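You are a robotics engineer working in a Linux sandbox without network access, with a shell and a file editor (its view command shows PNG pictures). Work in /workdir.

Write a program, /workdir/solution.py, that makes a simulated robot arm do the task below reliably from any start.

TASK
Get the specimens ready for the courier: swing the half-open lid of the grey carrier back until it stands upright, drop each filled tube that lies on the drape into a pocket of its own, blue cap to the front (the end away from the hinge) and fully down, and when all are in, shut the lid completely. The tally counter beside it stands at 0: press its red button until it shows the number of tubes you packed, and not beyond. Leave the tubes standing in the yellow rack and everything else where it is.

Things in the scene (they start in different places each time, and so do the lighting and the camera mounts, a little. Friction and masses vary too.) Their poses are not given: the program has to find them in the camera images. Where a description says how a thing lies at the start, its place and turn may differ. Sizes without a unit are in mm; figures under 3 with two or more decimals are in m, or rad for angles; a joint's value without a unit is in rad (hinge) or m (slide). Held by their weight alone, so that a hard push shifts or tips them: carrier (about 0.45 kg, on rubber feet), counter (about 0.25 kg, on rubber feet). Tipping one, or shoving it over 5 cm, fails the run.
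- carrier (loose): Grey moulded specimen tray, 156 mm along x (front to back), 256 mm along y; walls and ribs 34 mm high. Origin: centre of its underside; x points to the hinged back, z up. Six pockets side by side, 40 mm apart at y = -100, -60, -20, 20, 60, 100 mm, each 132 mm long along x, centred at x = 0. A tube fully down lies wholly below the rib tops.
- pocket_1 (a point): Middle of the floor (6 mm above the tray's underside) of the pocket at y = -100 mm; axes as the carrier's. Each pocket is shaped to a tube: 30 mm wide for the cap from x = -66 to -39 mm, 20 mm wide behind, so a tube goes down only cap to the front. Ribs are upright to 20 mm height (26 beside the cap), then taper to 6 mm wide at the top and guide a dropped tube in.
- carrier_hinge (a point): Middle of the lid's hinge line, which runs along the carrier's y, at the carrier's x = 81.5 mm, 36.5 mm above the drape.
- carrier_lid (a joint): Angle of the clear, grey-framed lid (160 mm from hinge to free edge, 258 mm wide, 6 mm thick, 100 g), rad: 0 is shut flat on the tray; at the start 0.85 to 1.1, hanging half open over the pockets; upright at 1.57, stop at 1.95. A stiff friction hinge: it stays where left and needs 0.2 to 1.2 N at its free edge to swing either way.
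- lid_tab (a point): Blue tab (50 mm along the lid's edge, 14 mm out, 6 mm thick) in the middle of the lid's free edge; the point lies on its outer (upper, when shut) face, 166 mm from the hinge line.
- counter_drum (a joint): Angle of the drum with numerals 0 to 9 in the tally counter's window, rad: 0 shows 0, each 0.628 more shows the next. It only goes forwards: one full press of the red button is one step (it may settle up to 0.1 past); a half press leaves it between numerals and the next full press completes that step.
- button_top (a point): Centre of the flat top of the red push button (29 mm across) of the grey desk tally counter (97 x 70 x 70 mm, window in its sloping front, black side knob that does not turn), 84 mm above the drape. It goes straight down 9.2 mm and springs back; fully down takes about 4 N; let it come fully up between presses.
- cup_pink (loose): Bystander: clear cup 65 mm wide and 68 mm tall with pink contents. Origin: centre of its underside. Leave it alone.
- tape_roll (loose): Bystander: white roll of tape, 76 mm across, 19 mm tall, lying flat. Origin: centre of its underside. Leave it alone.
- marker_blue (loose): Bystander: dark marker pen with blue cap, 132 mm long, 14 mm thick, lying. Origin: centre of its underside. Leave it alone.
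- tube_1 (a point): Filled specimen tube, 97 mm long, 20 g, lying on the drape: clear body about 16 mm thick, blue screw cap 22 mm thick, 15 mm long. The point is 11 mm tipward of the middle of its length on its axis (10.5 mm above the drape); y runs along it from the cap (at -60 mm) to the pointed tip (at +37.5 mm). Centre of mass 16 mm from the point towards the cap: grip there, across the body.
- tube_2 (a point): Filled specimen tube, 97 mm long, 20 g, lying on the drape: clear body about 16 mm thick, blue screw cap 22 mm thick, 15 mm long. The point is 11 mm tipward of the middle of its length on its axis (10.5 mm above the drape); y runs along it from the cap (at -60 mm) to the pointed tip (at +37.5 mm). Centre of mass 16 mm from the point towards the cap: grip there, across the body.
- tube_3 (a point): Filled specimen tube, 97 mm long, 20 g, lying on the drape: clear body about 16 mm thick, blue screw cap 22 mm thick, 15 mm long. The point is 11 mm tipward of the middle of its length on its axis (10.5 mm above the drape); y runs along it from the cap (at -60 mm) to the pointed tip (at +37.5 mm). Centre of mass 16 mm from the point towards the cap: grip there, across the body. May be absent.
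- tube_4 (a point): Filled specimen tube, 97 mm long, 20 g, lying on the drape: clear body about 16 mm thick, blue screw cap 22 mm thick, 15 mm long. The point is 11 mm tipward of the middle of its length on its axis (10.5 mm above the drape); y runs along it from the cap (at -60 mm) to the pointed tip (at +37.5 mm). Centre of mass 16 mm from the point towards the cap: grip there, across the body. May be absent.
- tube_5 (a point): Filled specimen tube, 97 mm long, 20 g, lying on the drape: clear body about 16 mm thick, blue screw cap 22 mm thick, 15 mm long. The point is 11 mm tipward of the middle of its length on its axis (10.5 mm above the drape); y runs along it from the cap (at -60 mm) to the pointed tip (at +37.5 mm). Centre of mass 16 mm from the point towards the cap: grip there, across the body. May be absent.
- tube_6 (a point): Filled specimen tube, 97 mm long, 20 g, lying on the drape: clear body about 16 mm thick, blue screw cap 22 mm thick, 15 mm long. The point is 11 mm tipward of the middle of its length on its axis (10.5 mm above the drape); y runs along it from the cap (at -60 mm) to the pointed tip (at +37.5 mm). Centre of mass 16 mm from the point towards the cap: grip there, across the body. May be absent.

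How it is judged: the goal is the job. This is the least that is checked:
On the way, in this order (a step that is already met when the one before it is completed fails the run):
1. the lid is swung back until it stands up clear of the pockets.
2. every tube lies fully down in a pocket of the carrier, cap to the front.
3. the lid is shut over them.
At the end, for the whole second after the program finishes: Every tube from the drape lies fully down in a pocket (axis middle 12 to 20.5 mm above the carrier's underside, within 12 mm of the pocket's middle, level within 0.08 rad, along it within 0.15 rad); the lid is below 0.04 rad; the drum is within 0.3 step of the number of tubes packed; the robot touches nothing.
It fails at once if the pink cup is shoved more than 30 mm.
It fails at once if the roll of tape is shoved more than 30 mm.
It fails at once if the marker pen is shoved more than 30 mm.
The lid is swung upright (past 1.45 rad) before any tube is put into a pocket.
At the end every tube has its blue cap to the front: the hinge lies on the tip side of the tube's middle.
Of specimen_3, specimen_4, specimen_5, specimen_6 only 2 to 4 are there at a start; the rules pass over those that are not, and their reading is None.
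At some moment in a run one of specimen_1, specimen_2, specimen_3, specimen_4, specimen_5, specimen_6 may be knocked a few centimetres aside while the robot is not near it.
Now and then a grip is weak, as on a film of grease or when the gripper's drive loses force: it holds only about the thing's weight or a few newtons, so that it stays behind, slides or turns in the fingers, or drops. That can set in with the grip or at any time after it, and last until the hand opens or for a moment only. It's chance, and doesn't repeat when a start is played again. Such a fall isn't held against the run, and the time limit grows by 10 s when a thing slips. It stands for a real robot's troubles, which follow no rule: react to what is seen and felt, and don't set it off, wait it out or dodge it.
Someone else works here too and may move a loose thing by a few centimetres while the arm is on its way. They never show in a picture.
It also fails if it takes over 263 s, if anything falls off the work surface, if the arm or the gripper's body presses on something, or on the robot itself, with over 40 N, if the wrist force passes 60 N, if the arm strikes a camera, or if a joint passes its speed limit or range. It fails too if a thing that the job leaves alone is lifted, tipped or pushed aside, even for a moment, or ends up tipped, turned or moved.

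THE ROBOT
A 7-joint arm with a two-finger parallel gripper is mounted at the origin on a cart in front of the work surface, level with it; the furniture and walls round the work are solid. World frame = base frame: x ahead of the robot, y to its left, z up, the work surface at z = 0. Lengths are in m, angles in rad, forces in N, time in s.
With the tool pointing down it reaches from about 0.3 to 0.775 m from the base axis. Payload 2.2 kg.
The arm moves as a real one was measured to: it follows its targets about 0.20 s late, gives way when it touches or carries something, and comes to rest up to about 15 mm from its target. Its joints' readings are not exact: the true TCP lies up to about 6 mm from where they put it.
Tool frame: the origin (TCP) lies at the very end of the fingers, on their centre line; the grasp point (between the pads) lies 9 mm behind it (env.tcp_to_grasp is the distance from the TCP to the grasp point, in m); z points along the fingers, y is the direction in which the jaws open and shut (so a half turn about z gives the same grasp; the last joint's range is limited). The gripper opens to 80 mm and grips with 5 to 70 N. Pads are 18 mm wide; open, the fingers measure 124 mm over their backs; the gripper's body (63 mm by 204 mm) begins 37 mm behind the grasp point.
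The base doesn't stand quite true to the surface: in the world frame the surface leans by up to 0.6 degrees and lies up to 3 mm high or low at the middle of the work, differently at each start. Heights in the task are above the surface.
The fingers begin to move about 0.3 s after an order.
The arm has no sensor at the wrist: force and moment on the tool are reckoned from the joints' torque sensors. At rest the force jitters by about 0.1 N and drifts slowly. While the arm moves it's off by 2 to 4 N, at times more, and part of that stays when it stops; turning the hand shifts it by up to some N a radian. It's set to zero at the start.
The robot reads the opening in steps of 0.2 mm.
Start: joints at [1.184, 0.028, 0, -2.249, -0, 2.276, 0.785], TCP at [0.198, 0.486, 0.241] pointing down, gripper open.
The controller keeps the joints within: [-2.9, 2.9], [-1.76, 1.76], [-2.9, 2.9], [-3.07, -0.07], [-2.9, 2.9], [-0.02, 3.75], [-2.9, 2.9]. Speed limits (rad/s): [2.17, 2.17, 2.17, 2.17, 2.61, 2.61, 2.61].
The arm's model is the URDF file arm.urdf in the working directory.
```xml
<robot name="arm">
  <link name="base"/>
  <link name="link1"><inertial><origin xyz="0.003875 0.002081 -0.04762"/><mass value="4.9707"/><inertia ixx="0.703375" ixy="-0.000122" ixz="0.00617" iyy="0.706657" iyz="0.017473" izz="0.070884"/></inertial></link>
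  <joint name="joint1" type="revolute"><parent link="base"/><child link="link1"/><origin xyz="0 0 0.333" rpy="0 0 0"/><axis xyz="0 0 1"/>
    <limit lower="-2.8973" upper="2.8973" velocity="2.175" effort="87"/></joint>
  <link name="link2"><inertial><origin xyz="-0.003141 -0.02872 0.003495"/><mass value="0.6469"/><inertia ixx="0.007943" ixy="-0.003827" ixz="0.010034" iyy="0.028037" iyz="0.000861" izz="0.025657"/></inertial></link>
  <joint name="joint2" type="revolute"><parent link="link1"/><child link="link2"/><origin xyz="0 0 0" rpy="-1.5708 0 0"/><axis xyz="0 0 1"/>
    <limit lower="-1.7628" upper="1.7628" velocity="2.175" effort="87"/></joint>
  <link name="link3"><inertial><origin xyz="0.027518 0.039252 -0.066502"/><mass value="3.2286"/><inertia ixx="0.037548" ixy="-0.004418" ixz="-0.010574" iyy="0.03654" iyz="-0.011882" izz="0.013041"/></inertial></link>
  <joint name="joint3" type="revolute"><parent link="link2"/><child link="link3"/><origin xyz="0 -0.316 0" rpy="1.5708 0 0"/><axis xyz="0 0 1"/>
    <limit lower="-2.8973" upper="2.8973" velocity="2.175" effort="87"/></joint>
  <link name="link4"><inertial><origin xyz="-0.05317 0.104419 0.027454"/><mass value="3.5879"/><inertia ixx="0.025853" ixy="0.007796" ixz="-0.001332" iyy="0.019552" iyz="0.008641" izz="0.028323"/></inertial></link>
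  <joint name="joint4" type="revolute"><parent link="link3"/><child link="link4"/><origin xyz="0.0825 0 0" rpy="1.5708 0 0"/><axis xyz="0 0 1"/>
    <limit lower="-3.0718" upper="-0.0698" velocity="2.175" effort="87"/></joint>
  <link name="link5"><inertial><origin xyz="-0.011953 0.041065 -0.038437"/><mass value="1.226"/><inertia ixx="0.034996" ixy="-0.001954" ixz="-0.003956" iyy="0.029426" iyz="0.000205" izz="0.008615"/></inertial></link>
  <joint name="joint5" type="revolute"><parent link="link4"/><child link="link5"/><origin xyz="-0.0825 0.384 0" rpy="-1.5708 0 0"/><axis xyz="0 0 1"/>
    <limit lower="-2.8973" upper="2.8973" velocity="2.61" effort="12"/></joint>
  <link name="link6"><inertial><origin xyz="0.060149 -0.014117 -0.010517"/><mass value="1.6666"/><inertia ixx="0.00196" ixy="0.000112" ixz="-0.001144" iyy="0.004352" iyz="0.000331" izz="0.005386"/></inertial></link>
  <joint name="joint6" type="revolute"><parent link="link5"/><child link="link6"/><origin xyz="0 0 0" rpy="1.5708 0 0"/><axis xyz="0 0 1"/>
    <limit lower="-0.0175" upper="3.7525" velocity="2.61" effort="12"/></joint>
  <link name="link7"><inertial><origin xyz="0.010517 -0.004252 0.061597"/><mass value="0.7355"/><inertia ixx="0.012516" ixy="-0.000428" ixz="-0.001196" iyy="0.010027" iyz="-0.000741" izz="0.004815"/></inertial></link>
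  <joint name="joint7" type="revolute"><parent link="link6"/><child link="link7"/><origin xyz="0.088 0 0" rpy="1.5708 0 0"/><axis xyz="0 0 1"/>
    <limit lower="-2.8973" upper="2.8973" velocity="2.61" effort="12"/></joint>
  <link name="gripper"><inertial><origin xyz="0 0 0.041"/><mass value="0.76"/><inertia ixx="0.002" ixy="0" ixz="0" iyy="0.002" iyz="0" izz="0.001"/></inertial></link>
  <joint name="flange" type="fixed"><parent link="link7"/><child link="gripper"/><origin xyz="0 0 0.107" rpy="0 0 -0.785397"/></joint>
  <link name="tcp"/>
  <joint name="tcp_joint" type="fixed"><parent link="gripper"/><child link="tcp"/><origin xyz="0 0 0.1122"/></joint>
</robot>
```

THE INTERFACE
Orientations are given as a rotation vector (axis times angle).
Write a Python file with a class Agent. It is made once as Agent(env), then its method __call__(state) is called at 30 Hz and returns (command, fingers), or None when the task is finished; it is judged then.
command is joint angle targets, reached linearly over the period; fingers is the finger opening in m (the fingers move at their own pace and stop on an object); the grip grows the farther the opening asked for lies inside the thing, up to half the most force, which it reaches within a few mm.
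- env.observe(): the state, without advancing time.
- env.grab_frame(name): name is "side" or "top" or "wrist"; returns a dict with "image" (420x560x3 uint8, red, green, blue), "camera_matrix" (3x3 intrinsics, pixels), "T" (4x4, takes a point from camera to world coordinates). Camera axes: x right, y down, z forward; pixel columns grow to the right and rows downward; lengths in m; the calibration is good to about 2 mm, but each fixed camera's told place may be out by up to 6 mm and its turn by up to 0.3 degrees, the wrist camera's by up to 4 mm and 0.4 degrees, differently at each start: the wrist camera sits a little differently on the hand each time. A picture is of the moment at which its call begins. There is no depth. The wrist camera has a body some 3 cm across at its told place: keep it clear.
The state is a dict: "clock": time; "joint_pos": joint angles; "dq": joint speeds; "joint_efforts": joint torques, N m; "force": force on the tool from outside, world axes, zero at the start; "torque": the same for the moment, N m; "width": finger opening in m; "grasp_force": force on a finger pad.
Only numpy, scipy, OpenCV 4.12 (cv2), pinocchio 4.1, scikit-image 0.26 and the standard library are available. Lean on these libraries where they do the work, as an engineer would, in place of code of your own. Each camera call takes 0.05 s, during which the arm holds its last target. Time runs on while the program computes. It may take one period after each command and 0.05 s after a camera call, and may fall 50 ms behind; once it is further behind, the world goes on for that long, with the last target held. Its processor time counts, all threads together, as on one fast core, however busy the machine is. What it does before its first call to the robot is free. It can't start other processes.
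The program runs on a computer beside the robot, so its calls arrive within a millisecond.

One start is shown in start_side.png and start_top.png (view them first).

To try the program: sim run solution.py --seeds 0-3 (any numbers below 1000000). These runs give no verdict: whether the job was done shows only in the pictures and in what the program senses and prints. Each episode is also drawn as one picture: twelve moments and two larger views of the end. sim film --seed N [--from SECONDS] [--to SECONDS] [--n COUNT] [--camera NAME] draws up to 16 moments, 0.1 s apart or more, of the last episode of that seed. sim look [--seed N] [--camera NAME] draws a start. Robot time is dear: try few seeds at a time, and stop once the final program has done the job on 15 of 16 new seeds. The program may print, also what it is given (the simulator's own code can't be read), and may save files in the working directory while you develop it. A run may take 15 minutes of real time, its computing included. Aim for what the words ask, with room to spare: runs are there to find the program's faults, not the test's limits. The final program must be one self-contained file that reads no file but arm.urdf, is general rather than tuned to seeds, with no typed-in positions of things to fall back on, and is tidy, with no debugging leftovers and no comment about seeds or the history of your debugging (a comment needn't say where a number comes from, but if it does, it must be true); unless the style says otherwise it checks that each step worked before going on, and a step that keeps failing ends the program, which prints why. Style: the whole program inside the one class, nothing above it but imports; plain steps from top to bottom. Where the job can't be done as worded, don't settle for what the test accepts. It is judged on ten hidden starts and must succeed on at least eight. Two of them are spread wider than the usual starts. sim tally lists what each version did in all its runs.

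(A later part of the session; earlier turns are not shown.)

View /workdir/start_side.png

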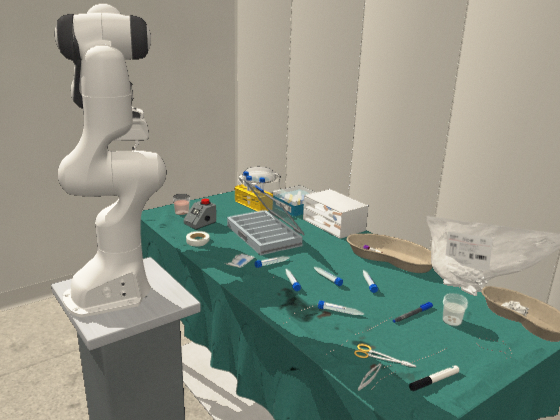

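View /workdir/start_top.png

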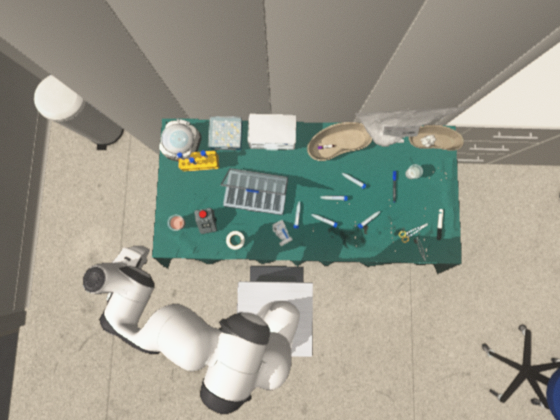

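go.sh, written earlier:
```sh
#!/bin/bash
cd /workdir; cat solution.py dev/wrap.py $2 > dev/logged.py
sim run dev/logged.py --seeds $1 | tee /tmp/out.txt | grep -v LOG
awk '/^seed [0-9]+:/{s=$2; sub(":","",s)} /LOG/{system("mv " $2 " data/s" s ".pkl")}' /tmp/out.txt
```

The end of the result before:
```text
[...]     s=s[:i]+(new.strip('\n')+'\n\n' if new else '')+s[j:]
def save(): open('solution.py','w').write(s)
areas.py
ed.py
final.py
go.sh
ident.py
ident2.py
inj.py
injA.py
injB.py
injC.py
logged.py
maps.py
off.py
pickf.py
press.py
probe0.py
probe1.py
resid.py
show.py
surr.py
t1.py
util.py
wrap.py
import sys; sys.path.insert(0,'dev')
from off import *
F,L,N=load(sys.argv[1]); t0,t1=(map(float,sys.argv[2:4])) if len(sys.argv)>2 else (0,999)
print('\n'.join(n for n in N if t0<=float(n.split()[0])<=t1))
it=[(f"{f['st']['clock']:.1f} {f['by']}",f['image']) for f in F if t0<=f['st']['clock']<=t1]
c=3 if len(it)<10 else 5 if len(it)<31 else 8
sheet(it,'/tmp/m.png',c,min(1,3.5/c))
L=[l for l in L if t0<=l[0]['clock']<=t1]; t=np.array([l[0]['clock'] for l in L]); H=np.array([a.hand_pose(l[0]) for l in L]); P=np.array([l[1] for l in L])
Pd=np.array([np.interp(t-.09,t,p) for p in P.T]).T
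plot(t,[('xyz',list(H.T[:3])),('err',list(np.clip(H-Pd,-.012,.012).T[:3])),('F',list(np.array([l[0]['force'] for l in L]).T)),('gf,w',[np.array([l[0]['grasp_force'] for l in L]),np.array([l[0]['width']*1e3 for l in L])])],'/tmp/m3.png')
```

```bash
cd /workdir && dev/go.sh 2000; python3 dev/show.py 2000 0 99; cat dev/off.py dev/wrap.py
```

View /tmp/m.png

```text
seed 2000: stopped at 3.83 s: the program stopped with an error, or used up its computing time (3.83 s, 0.21 s of it while the program computed)
  peaks (forces smoothed over 0.04 s; joint_speed as a share of its limit): {'wrist_N': 0.47, 'joint_speed': 0.7}
  printed:
    Traceback (most recent call last):
      File "/workdir/dev/logged.py", line 1033, in __call__
        r=super().__call__(st)
      File "/workdir/dev/logged.py", line 74, in __call__
        next(self.steps)
        ~~~~^^^^^^^^^^^^
      File "/workdir/dev/logged.py", line 86, in job
        yield from self.persist(self.align_cameras)
      File "/workdir/dev/logged.py", line 109, in persist
        return (yield from step())
                ^^^^^^^^^^^^^^^^^
      File "/workdir/dev/logged.py", line 130, in align_cameras
        yield from self.inspect_lid()
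      File "/workdir/dev/logged.py", line 1040, in f
        r=yield from getattr(Base,n)(s,*a,**k); s.note(n,*fmt(s,r)); return r
          ^^^^^^^^^^^^^^^^^^^^^^^^^^^^^^^^^^^^
      File "/workdir/dev/logged.py", line 457, in inspect_lid
        lid = self.measure_lid((yield from self.inspect_carrier(x, 0.04, 0.30)))
      File "/workdir/dev/logged.py", line 1044, in f
        r=getattr(Base,n)(s,*a,**k); s.note(n,*fmt(s,r)); return r
                                               ~~~^^^^^
      File "/workdir/dev/logged.py", line 1048, in <lambda>
        _f('measure_held_cap',lambda s,r:(r,)); _g('track_carrier',lambda s,r:(r,s.carrier)); _f('find_button',lambda s,r:(r,)); _f('measure_lid',lambda s,r:(round(r,2),))
                                                                                                                                                              ~~~~~^^^^^
    TypeError: type NoneType doesn't define __round__ method
seed 2000 drawn, picture: /workdir/pics/film_27_2000.png
1 run
0.0 measure_lid 1.01
import sys,time; sys.path[:0]=['dev','.']
from util import *
from solution import Agent
np.set_printoptions(precision=4,suppress=True,linewidth=200)
class Env:
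    def __init__(s): s.f={}; s.q=np.array([1.184,.028,0,-2.249,0,2.276,.785]); s.w=.016
    def observe(s): return dict(joint_pos=s.q,width=s.w,clock=0,force=np.zeros(3),grasp_force=0)
    def grab_frame(s,n): return s.f[n]
env=Env(); a=Agent(env)
def replay(f):
    env.f[f['cam']]=f; env.q=f['st']['joint_pos']; a.state=f['st']
    if f['carrier'].ndim: a.carrier=f['carrier'].copy(); a.lid=float(f['lid'])
    a.level=float(f['level']); a.camera_shift=f['camera_shift'].copy(); return a.look(f['cam'])
def load(seed):
    F,L,N=[],[],[]
    with open(f'data/s{seed}.pkl','rb') as h:
        while True:
            try: k,v=pickle.load(h)
            except Exception: break
            if k=='F': v['image']=cv2.imdecode(v['image'],1)
            dict(F=F,L=L,N=N)[k].append(v)
    return F,L,N

import pickle,sys,time,os
Base=Agent
class Agent(Base):
    def __init__(s,env):
        np.set_printoptions(precision=4,suppress=True,linewidth=200)
        name=f"data/run_{time.time_ns()%10**9}_{os.urandom(3).hex()}.pkl"; s.h=open(name,'wb'); print('LOG',name)
        class E:
            observe=staticmethod(env.observe)
            @staticmethod
            def grab_frame(n):
                st=env.observe(); f=env.grab_frame(n)
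                s.put('F',dict(f,image=cv2.imencode('.jpg',f['image'],[1,97,cv2.IMWRITE_JPEG_SAMPLING_FACTOR,cv2.IMWRITE_JPEG_SAMPLING_FACTOR_444])[1],cam=n,st=st,by=sys._getframe(2).f_code.co_name,**{k:np.copy(getattr(s,k,0)) for k in('carrier','lid','level','camera_shift')})); return f
        super().__init__(E)
    def put(s,k,v): pickle.dump((k,v),s.h); s.h.flush()
    def note(s,*a): s.put('N',f"{s.state['clock']:.1f} "+' '.join(map(str,a)))
    def __call__(s,st):
        r=super().__call__(st)
        s.put('L',(st,s.pose.copy(),s.target.copy(),s.opening))
        if r is None:
            for c in ('top','side','wrist'): s.look(c)
        return r
def _g(n,fmt):
    def f(s,*a,**k):
        r=yield from getattr(Base,n)(s,*a,**k); s.note(n,*fmt(s,r)); return r
    f.__name__=n; setattr(Agent,n,f)
def _f(n,fmt):
    def f(s,*a,**k):
        r=getattr(Base,n)(s,*a,**k); s.note(n,*fmt(s,r)); return r
    setattr(Agent,n,f)
_g('inspect_lid',lambda s,r:(s.carrier,round(s.lid,2))); _g('inspect_pockets',lambda s,r:(s.carrier,s.filled*1,s.strays))
_g('touch_down',lambda s,r:(round(r,4),round(s.level,4),round(s.state['grasp_force'],1))); _g('set_fingers',lambda s,r:(round(s.state['width'],4),round(s.state['grasp_force'],1),s.hand_pose()-s.pose))
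_f('measure_held_cap',lambda s,r:(r,)); _g('track_carrier',lambda s,r:(r,s.carrier)); _f('find_button',lambda s,r:(r,)); _f('measure_lid',lambda s,r:(round(r,2),))
```

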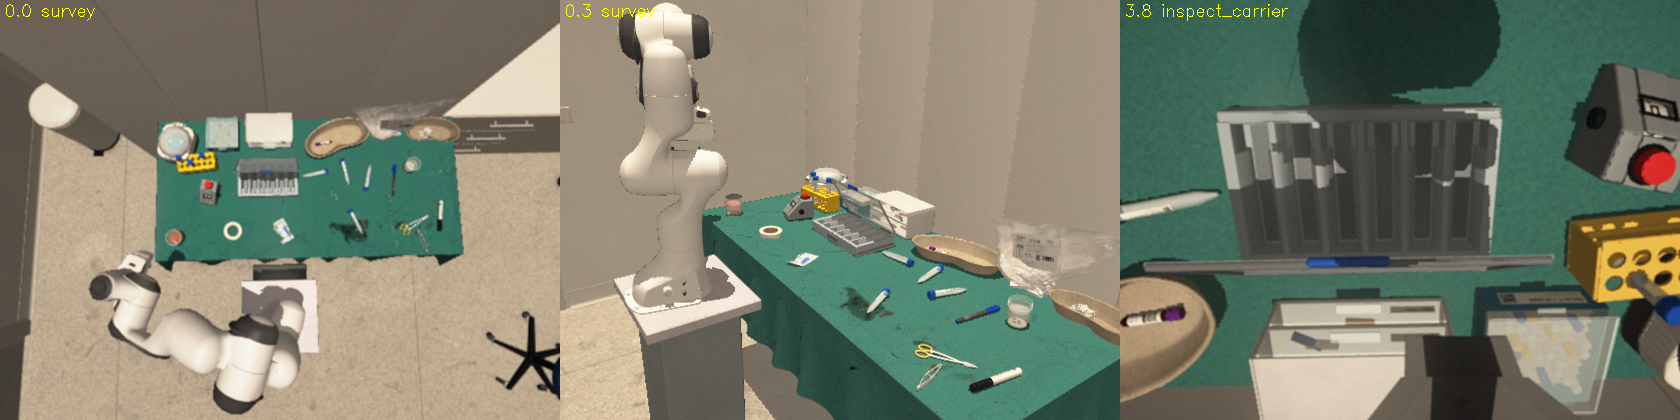

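```bash
cd /workdir && sed -i 's/lambda s,r:(round(r,2),))$/lambda s,r:(r,))/' dev/wrap.py && cat > /tmp/t.py <<'E'
import sys,glob; sys.path.insert(0,'dev')
from off import *
from scipy import ndimage
def sc(view):
    angles = np.arange(-0.1, 2.0, 0.01)
    tabs = [[[a.lid_point(angle, radius, y) for radius in (0.163, 0.167, 0.171)] for y in np.linspace(-0.017, 0.017, 7)] for angle in angles]
    blue = np.nan_to_num(a.sample(view, "blue", a.to_world(a.carrier, tabs)))
    raw=np.clip(blue,0,.3).mean(axis=2).min(axis=1); s=ndimage.gaussian_filter1d(raw,3)
    n=np.clip(blue,0,.3).mean(axis=2); s2=ndimage.gaussian_filter1d(ndimage.maximum_filter1d(n,5,axis=0).min(axis=1),3)
    far=np.abs(angles-angles[s2.argmax()])>.35
    return f"old {angles[s.argmax()]:.2f} {s.max():.3f} raw {raw.max():.2f} | new {angles[s2.argmax()]:.2f} {s2.max():.3f} other {s2[far].max():.3f}"
for p in sorted(glob.glob('data/s*.pkl')):
    seed=p[6:-4]; F,L,N=load(seed)
    for f in F:
        try:
            if f['by']=='inspect_carrier':
                v=replay(f)
                if v['hand'][2]<.27: continue
                a.carrier=a.fit_carrier(v,a.search_carrier(v,a.carrier,.24,.5),[0,1,2,3])
            elif f['by']=='shut_lid': v=replay(f)
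            elif f['by']=='survey' and f['cam']=='top':
                env.f['top']=f; a.camera_shift=np.zeros(3); v=a.look('top'); a.carrier=a.fit_carrier(v,a.search_carrier(v,np.zeros(4),.775,.8),[0,1,3])
            else: continue
            print(seed,f['by'],round(f['st']['clock']),a.carrier,sc(v))
        except Exception as e: print(seed,'err',e)
E
python3 /tmp/t.py
```

```text
1 survey 0 [0.5125 0.1453 0.     0.1399] old 0.94 0.207 raw 0.27 | new 0.94 0.250 other 0.000
1 inspect_carrier 4 [0.5289 0.1315 0.0035 0.1374] old 0.93 0.147 raw 0.30 | new 0.93 0.244 other 0.000
1 inspect_carrier 27 [0.5291 0.1309 0.0028 0.1368] old 0.93 0.155 raw 0.30 | new 0.93 0.248 other 0.000
1 inspect_carrier 33 [0.5315 0.1305 0.001  0.1368] old 1.61 0.194 raw 0.30 | new 1.61 0.260 other 0.000
1 inspect_carrier 143 [0.5301 0.1305 0.0012 0.1394] old 1.61 0.153 raw 0.25 | new 1.61 0.212 other 0.000
1 shut_lid 151 [0.5301 0.1305 0.0012 0.1394] old -0.10 0.273 raw 0.28 | new -0.10 0.279 other 0.000
1001 survey 0 [ 0.5761 -0.0006  0.      0.103 ] old 0.87 0.191 raw 0.24 | new 0.87 0.225 other 0.012
1001 inspect_carrier 4 [0.5885 0.0029 0.0006 0.1121] old 0.87 0.182 raw 0.30 | new 0.87 0.261 other 0.001
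1001 inspect_carrier 5 [0.5886 0.0029 0.0002 0.1122] old 0.87 0.192 raw 0.30 | new 0.87 0.265 other 0.002
1001 inspect_carrier 5 [0.5887 0.0029 0.0003 0.1116] old 0.87 0.191 raw 0.30 | new 0.87 0.264 other 0.002
1001 inspect_carrier 11 [ 0.5885  0.0024 -0.0006  0.1091] old 1.64 0.248 raw 0.30 | new 1.64 0.285 other 0.000
1001 inspect_carrier 92 [ 0.5885  0.0025 -0.0007  0.1104] old 1.64 0.248 raw 0.30 | new 1.64 0.285 other 0.000
1001 shut_lid 99 [ 0.5885  0.0025 -0.0006  0.1105] old -0.10 0.300 raw 0.30 | new -0.10 0.300 other 0.017
11 survey 0 [ 0.5843  0.0045  0.     -0.1373] old 0.88 0.233 raw 0.30 | new 0.88 0.277 other 0.004
11 inspect_carrier 4 [ 0.6055  0.0017 -0.0007 -0.1383] old 0.88 0.169 raw 0.30 | new 0.88 0.255 other 0.000
11 inspect_carrier 5 [ 0.6057  0.0013 -0.0015 -0.14  ] old 0.88 0.184 raw 0.30 | new 0.88 0.261 other 0.000
11 inspect_carrier 11 [ 0.6056  0.0005 -0.0028 -0.1398] old 1.65 0.225 raw 0.30 | new 1.64 0.275 other 0.000
11 inspect_carrier 140 [ 0.6075  0.0003 -0.0028 -0.1401] old 1.63 0.211 raw 0.30 | new 1.63 0.269 other 0.000
11 shut_lid 147 [ 0.6076  0.0003 -0.003  -0.1403] old -0.10 0.297 raw 0.30 | new -0.10 0.299 other 0.000
12 survey 0 [ 0.592   0.0607  0.     -0.094 ] old 0.92 0.228 raw 0.30 | new 0.92 0.273 other 0.001
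12 inspect_carrier 4 [ 0.5987  0.05    0.0065 -0.0949] old 0.92 0.165 raw 0.30 | new 0.92 0.253 other 0.006
12 inspect_carrier 5 [ 0.5988  0.0497  0.006  -0.0962] old 0.92 0.162 raw 0.30 | new 0.92 0.251 other 0.003
12 inspect_carrier 5 [ 0.5987  0.0498  0.0061 -0.0951] old 0.92 0.167 raw 0.30 | new 0.92 0.254 other 0.003
12 inspect_carrier 11 [ 0.5981  0.0493  0.0049 -0.1003] old 1.64 0.247 raw 0.30 | new 1.64 0.284 other 0.003
12 inspect_carrier 112 [ 0.5984  0.0494  0.005  -0.0999] old 1.64 0.245 raw 0.30 | new 1.64 0.283 other 0.003
12 shut_lid 119 [ 0.5984  0.0493  0.0049 -0.0999] old -0.10 0.300 raw 0.30 | new -0.10 0.300 other 0.014
15 survey 0 [ 0.4534  0.2544  0.     -0.1362] old 1.00 0.196 raw 0.26 | new 1.00 0.237 other 0.000
15 inspect_carrier 3 [ 0.4668  0.245   0.0044 -0.1371] old 0.98 0.137 raw 0.30 | new 0.98 0.239 other 0.000
15 inspect_carrier 4 [ 0.4669  0.2445  0.004  -0.137 ] old 0.98 0.156 raw 0.30 | new 0.98 0.248 other 0.000
15 inspect_carrier 4 [ 0.4669  0.2445  0.0039 -0.1365] old 0.98 0.155 raw 0.30 | new 0.98 0.248 other 0.000
15 inspect_carrier 10 [ 0.4667  0.2436  0.0024 -0.138 ] old 1.65 0.244 raw 0.29 | new 1.65 0.280 other 0.000
15 inspect_carrier 96 [ 0.4667  0.2437  0.0024 -0.1394] old 1.65 0.247 raw 0.30 | new 1.65 0.283 other 0.002
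15 shut_lid 103 [ 0.4667  0.2437  0.0024 -0.1388] old -0.10 0.280 raw 0.30 | new -0.10 0.294 other 0.018
20 survey 0 [0.4769 0.1813 0.     0.0075] old 0.95 0.185 raw 0.25 | new 0.95 0.227 other 0.000
20 inspect_carrier 4 [0.4896 0.1856 0.0042 0.0092] old 0.94 0.148 raw 0.30 | new 0.94 0.245 other 0.000
20 inspect_carrier 4 [0.4899 0.1856 0.004  0.0089] old 0.93 0.159 raw 0.30 | new 0.93 0.250 other 0.000
20 inspect_carrier 4 [0.49   0.1856 0.0039 0.0101] old 0.93 0.160 raw 0.30 | new 0.93 0.250 other 0.000
20 inspect_carrier 10 [0.4903 0.1845 0.0019 0.0089] old 1.60 0.132 raw 0.21 | new 1.60 0.182 other 0.000
20 inspect_carrier 100 [0.49   0.1847 0.002  0.0075] old 1.60 0.090 raw 0.16 | new 1.60 0.136 other 0.000
20 shut_lid 107 [0.4897 0.1846 0.0035 0.0075] old -0.10 0.298 raw 0.30 | new -0.10 0.300 other 0.000
2000 survey 0 [ 0.5954  0.0438  0.     -0.0131] old 1.01 0.188 raw 0.26 | new 1.01 0.236 other 0.000
2000 inspect_carrier 4 [0.6004 0.0342 0.0053 0.0025] old 1.01 0.097 raw 0.25 | new 1.01 0.190 other 0.000
22 survey 0 [0.5561 0.0568 0.     0.0372] old 0.97 0.227 raw 0.29 | new 0.97 0.272 other 0.005
22 inspect_carrier 4 [ 0.5684  0.0549 -0.0003  0.0503] old 0.97 0.149 raw 0.30 | new 0.97 0.245 other 0.003
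22 inspect_carrier 5 [ 0.5686  0.0546 -0.0005  0.0503] old 0.96 0.161 raw 0.30 | new 0.96 0.250 other 0.004
22 inspect_carrier 5 [ 0.5685  0.0546 -0.0008  0.0496] old 0.97 0.157 raw 0.30 | new 0.97 0.249 other 0.005
22 inspect_carrier 11 [ 0.5685  0.0539 -0.0014  0.0471] old 1.64 0.241 raw 0.30 | new 1.64 0.282 other 0.000
22 inspect_carrier 211 [ 0.5685  0.054  -0.0014  0.0483] old 1.64 0.240 raw 0.30 | new 1.64 0.281 other 0.000
22 shut_lid 219 [ 0.5685  0.054  -0.0014  0.0483] old -0.10 0.300 raw 0.30 | new -0.10 0.300 other 0.017
33 survey 0 [ 0.5     0.0213  0.     -0.0779] old 1.00 0.242 raw 0.30 | new 1.00 0.281 other 0.026
33 inspect_carrier 4 [ 0.5053  0.0144  0.0003 -0.0774] old 1.00 0.131 raw 0.30 | new 1.00 0.236 other 0.009
33 inspect_carrier 50 [ 0.5053  0.0143 -0.0001 -0.0781] old 1.00 0.139 raw 0.30 | new 1.00 0.240 other 0.012
33 inspect_carrier 56 [ 0.5056  0.0142 -0.0013 -0.078 ] old 1.57 0.085 raw 0.18 | new 1.57 0.148 other 0.012
33 inspect_carrier 130 [ 0.5052  0.0144 -0.0012 -0.0801] old 0.63 0.011 raw 0.01 | new 0.53 0.012 other 0.010
33 shut_lid 137 [ 0.5048  0.0144  0.0004 -0.0801] old -0.10 0.300 raw 0.30 | new -0.10 0.300 other 0.003
38 survey 0 [0.5098 0.1523 0.     0.0462] old 1.07 0.178 raw 0.24 | new 1.07 0.219 other 0.000
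38 inspect_carrier 4 [0.5174 0.1449 0.0028 0.0374] old 1.07 0.124 raw 0.29 | new 1.07 0.226 other 0.000
38 inspect_carrier 29 [0.5174 0.1446 0.0025 0.0374] old 1.07 0.114 raw 0.28 | new 1.07 0.217 other 0.000
38 inspect_carrier 35 [0.5175 0.144  0.0008 0.0374] old 1.64 0.170 raw 0.28 | new 1.64 0.236 other 0.000
38 inspect_carrier 134 [0.5184 0.144  0.0008 0.0378] old 1.64 0.178 raw 0.27 | new 1.64 0.245 other 0.000
38 inspect_carrier 145 [0.5174 0.1445 0.0024 0.0367] old 1.06 0.111 raw 0.27 | new 1.06 0.212 other 0.000
38 inspect_carrier 151 [0.5193 0.1441 0.0009 0.0372] old 1.62 0.157 raw 0.27 | new 1.62 0.229 other 0.000
38 inspect_carrier 154 [0.5178 0.1441 0.0008 0.0373] old 1.64 0.176 raw 0.28 | new 1.63 0.244 other 0.000
38 inspect_carrier 174 [0.5175 0.1445 0.0025 0.0376] old 1.05 0.110 raw 0.28 | new 1.05 0.214 other 0.000
38 inspect_carrier 180 [0.5189 0.1441 0.0008 0.037 ] old 1.62 0.161 raw 0.26 | new 1.62 0.235 other 0.000
38 inspect_carrier 204 [0.5182 0.1441 0.0009 0.0366] old 1.63 0.177 raw 0.28 | new 1.63 0.248 other 0.000
38 shut_lid 211 [0.5182 0.1441 0.0008 0.0365] old -0.10 0.299 raw 0.30 | new -0.10 0.300 other 0.014
8 survey 0 [0.5534 0.0972 0.     0.0818] old 1.06 0.189 raw 0.26 | new 1.06 0.239 other 0.000
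8 inspect_carrier 4 [0.5643 0.0946 0.0035 0.0852] old 1.06 0.130 raw 0.30 | new 1.06 0.234 other 0.000
8 inspect_carrier 5 [0.5645 0.0945 0.0033 0.0848] old 1.06 0.121 raw 0.30 | new 1.06 0.230 other 0.000
8 inspect_carrier 5 [0.5644 0.0944 0.0032 0.0844] old 1.06 0.115 raw 0.30 | new 1.06 0.226 other 0.000
8 inspect_carrier 11 [0.5646 0.0942 0.0022 0.082 ] old 1.64 0.240 raw 0.30 | new 1.64 0.281 other 0.000
8 inspect_carrier 111 [0.5643 0.0943 0.0021 0.0843] old 1.64 0.241 raw 0.30 | new 1.64 0.282 other 0.000
8 inspect_carrier 119 [0.5617 0.0945 0.0242 0.0865] old 0.14 0.289 raw 0.30 | new 0.14 0.297 other 0.000
8 inspect_carrier 124 [0.5615 0.0946 0.0246 0.0862] old 0.14 0.289 raw 0.30 | new 0.14 0.297 other 0.000
```

```bash
cd /workdir && cat > /tmp/t2.py <<'E'
import sys,glob; sys.path.insert(0,'dev')
from off import *
it=[]
for seed,ts in ((20,(10,100)),(33,(56,130)),(1,(143,)),(8,(119,))):
    F,L,N=load(seed)
    for f in F:
        if f['by']=='inspect_carrier' and round(f['st']['clock']) in ts:
            v=replay(f); print(seed,a.to_local(a.carrier,v['hand'][:3])); it.append((f"{seed} {f['st']['clock']:.0f}",f['image']))
sheet(it,'/tmp/m.png',3,1)
E
python3 /tmp/t2.py
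```

View /tmp/m.png

```text
20 [0.0345 0.019  0.2737]
20 [0.0351 0.0197 0.2762]
33 [0.0347 0.0189 0.2777]
33 [0.03   0.0196 0.2786]
1 [0.0351 0.0195 0.2774]
8 [-0.0399  0.0405  0.2967]
```

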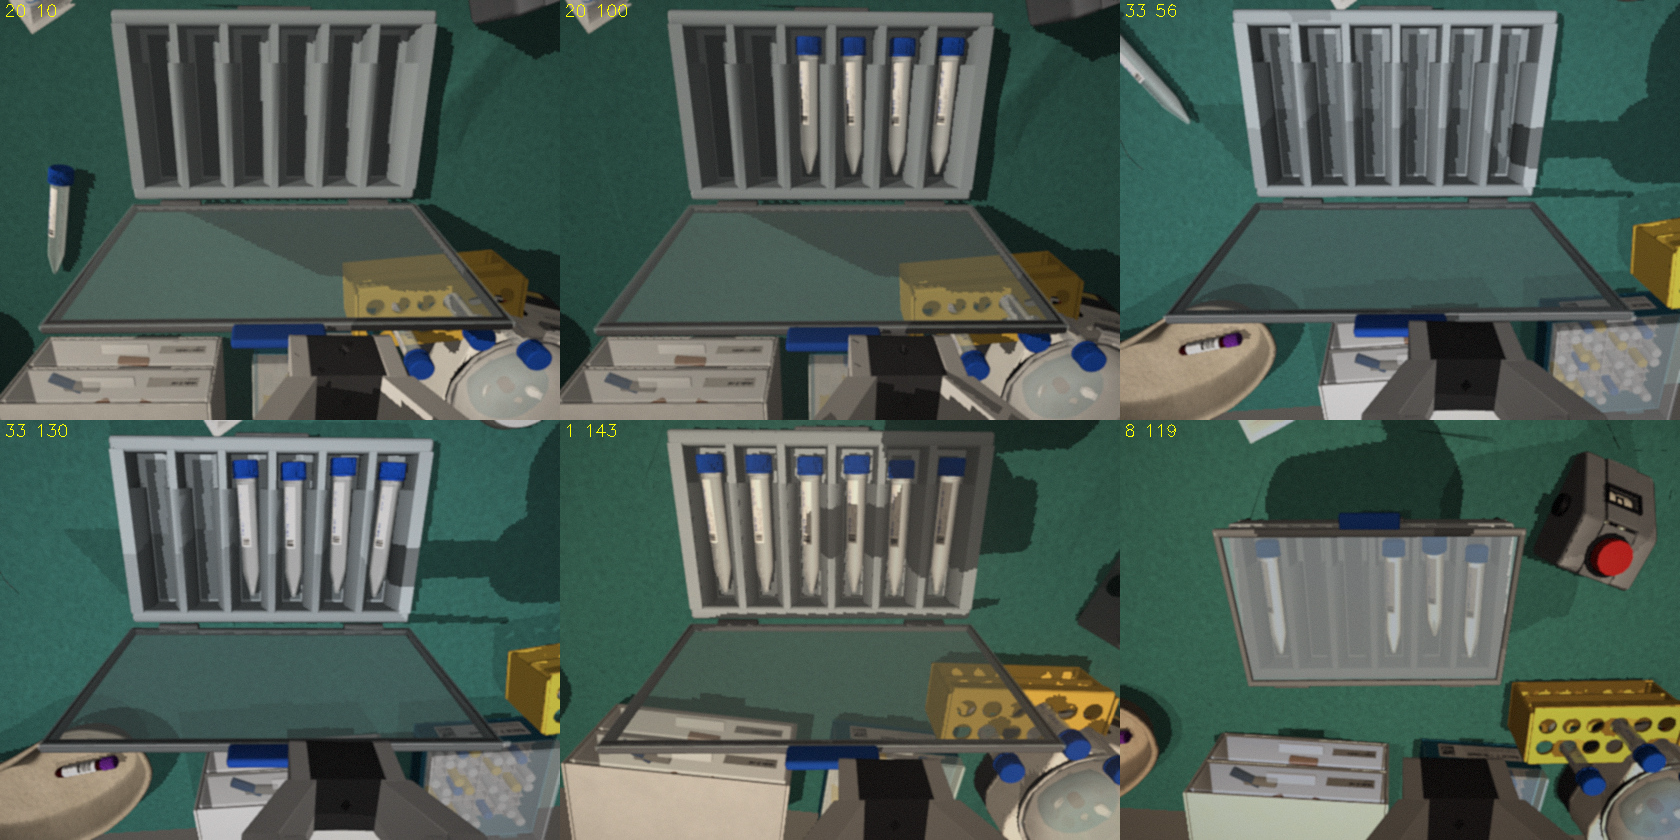

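```bash
cd /workdir && python3 - <<'E'
exec(open('dev/ed.py').read())
rep("""        score = ndimage.gaussian_filter1d(np.clip(blue, 0, 0.3).mean(axis=2).min(axis=1), 3)
        return angles[score.argmax()] if score.max() > 0.1 else None""",
"""        blue = ndimage.maximum_filter1d(np.clip(blue, 0, 0.3).mean(axis=2), 5, axis=0)  # edge on, the tab is thin
        score = ndimage.gaussian_filter1d(blue.min(axis=1), 3)
        return angles[score.argmax()] if score.max() > 0.08 else None""")
rep("""        radius = np.linalg.norm(pose[:2])
        place = np.r_[pose[:2] * min(1, (self.REACH + 0.012) / radius), pose[2]]""",
"""        radius = np.linalg.norm(pose[:2])
        farthest = self.REACH + 0.012 - 0.3 * max(pose[2] - 0.22, 0)
        place = np.r_[pose[:2] * min(1, farthest / radius), pose[2]]""")
save()
E
cat > /tmp/t3.py <<'E'
import sys; sys.path.insert(0,'dev')
from off import *
bad=0
q0=a.target.copy()
for bearing in (-0.7,0,0.6):
  for dy in (-1.9,0,2,3.14,3.5,3.8,4.1):
    q=q0.copy(); p=a.pose.copy()
    way=[np.r_[r*np.cos(bearing),r*np.sin(bearing),z,bearing+dy] for r,z in ((.55,.25),(.85,.25),(.85,.36),(.85,0),(.3,0),(.3,.36))]
    try:
        for w in way:
            for x in np.linspace(p,w,60): q=a.solve_joints(x,q)
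            p=w
    except RuntimeError as e: print(bearing,dy,x,e); bad+=1
print('bad',bad)
E
python3 /tmp/t3.py
python3 - <<'E'
import cv2,numpy as np
cv2.imwrite('/tmp/e.png',np.vstack([cv2.imread(f'/workdir/pics/film_26_{s}.png')[675:] for s in (2001,2002,2003)]))
E
```

View /tmp/e.png

```text
bad 0
```

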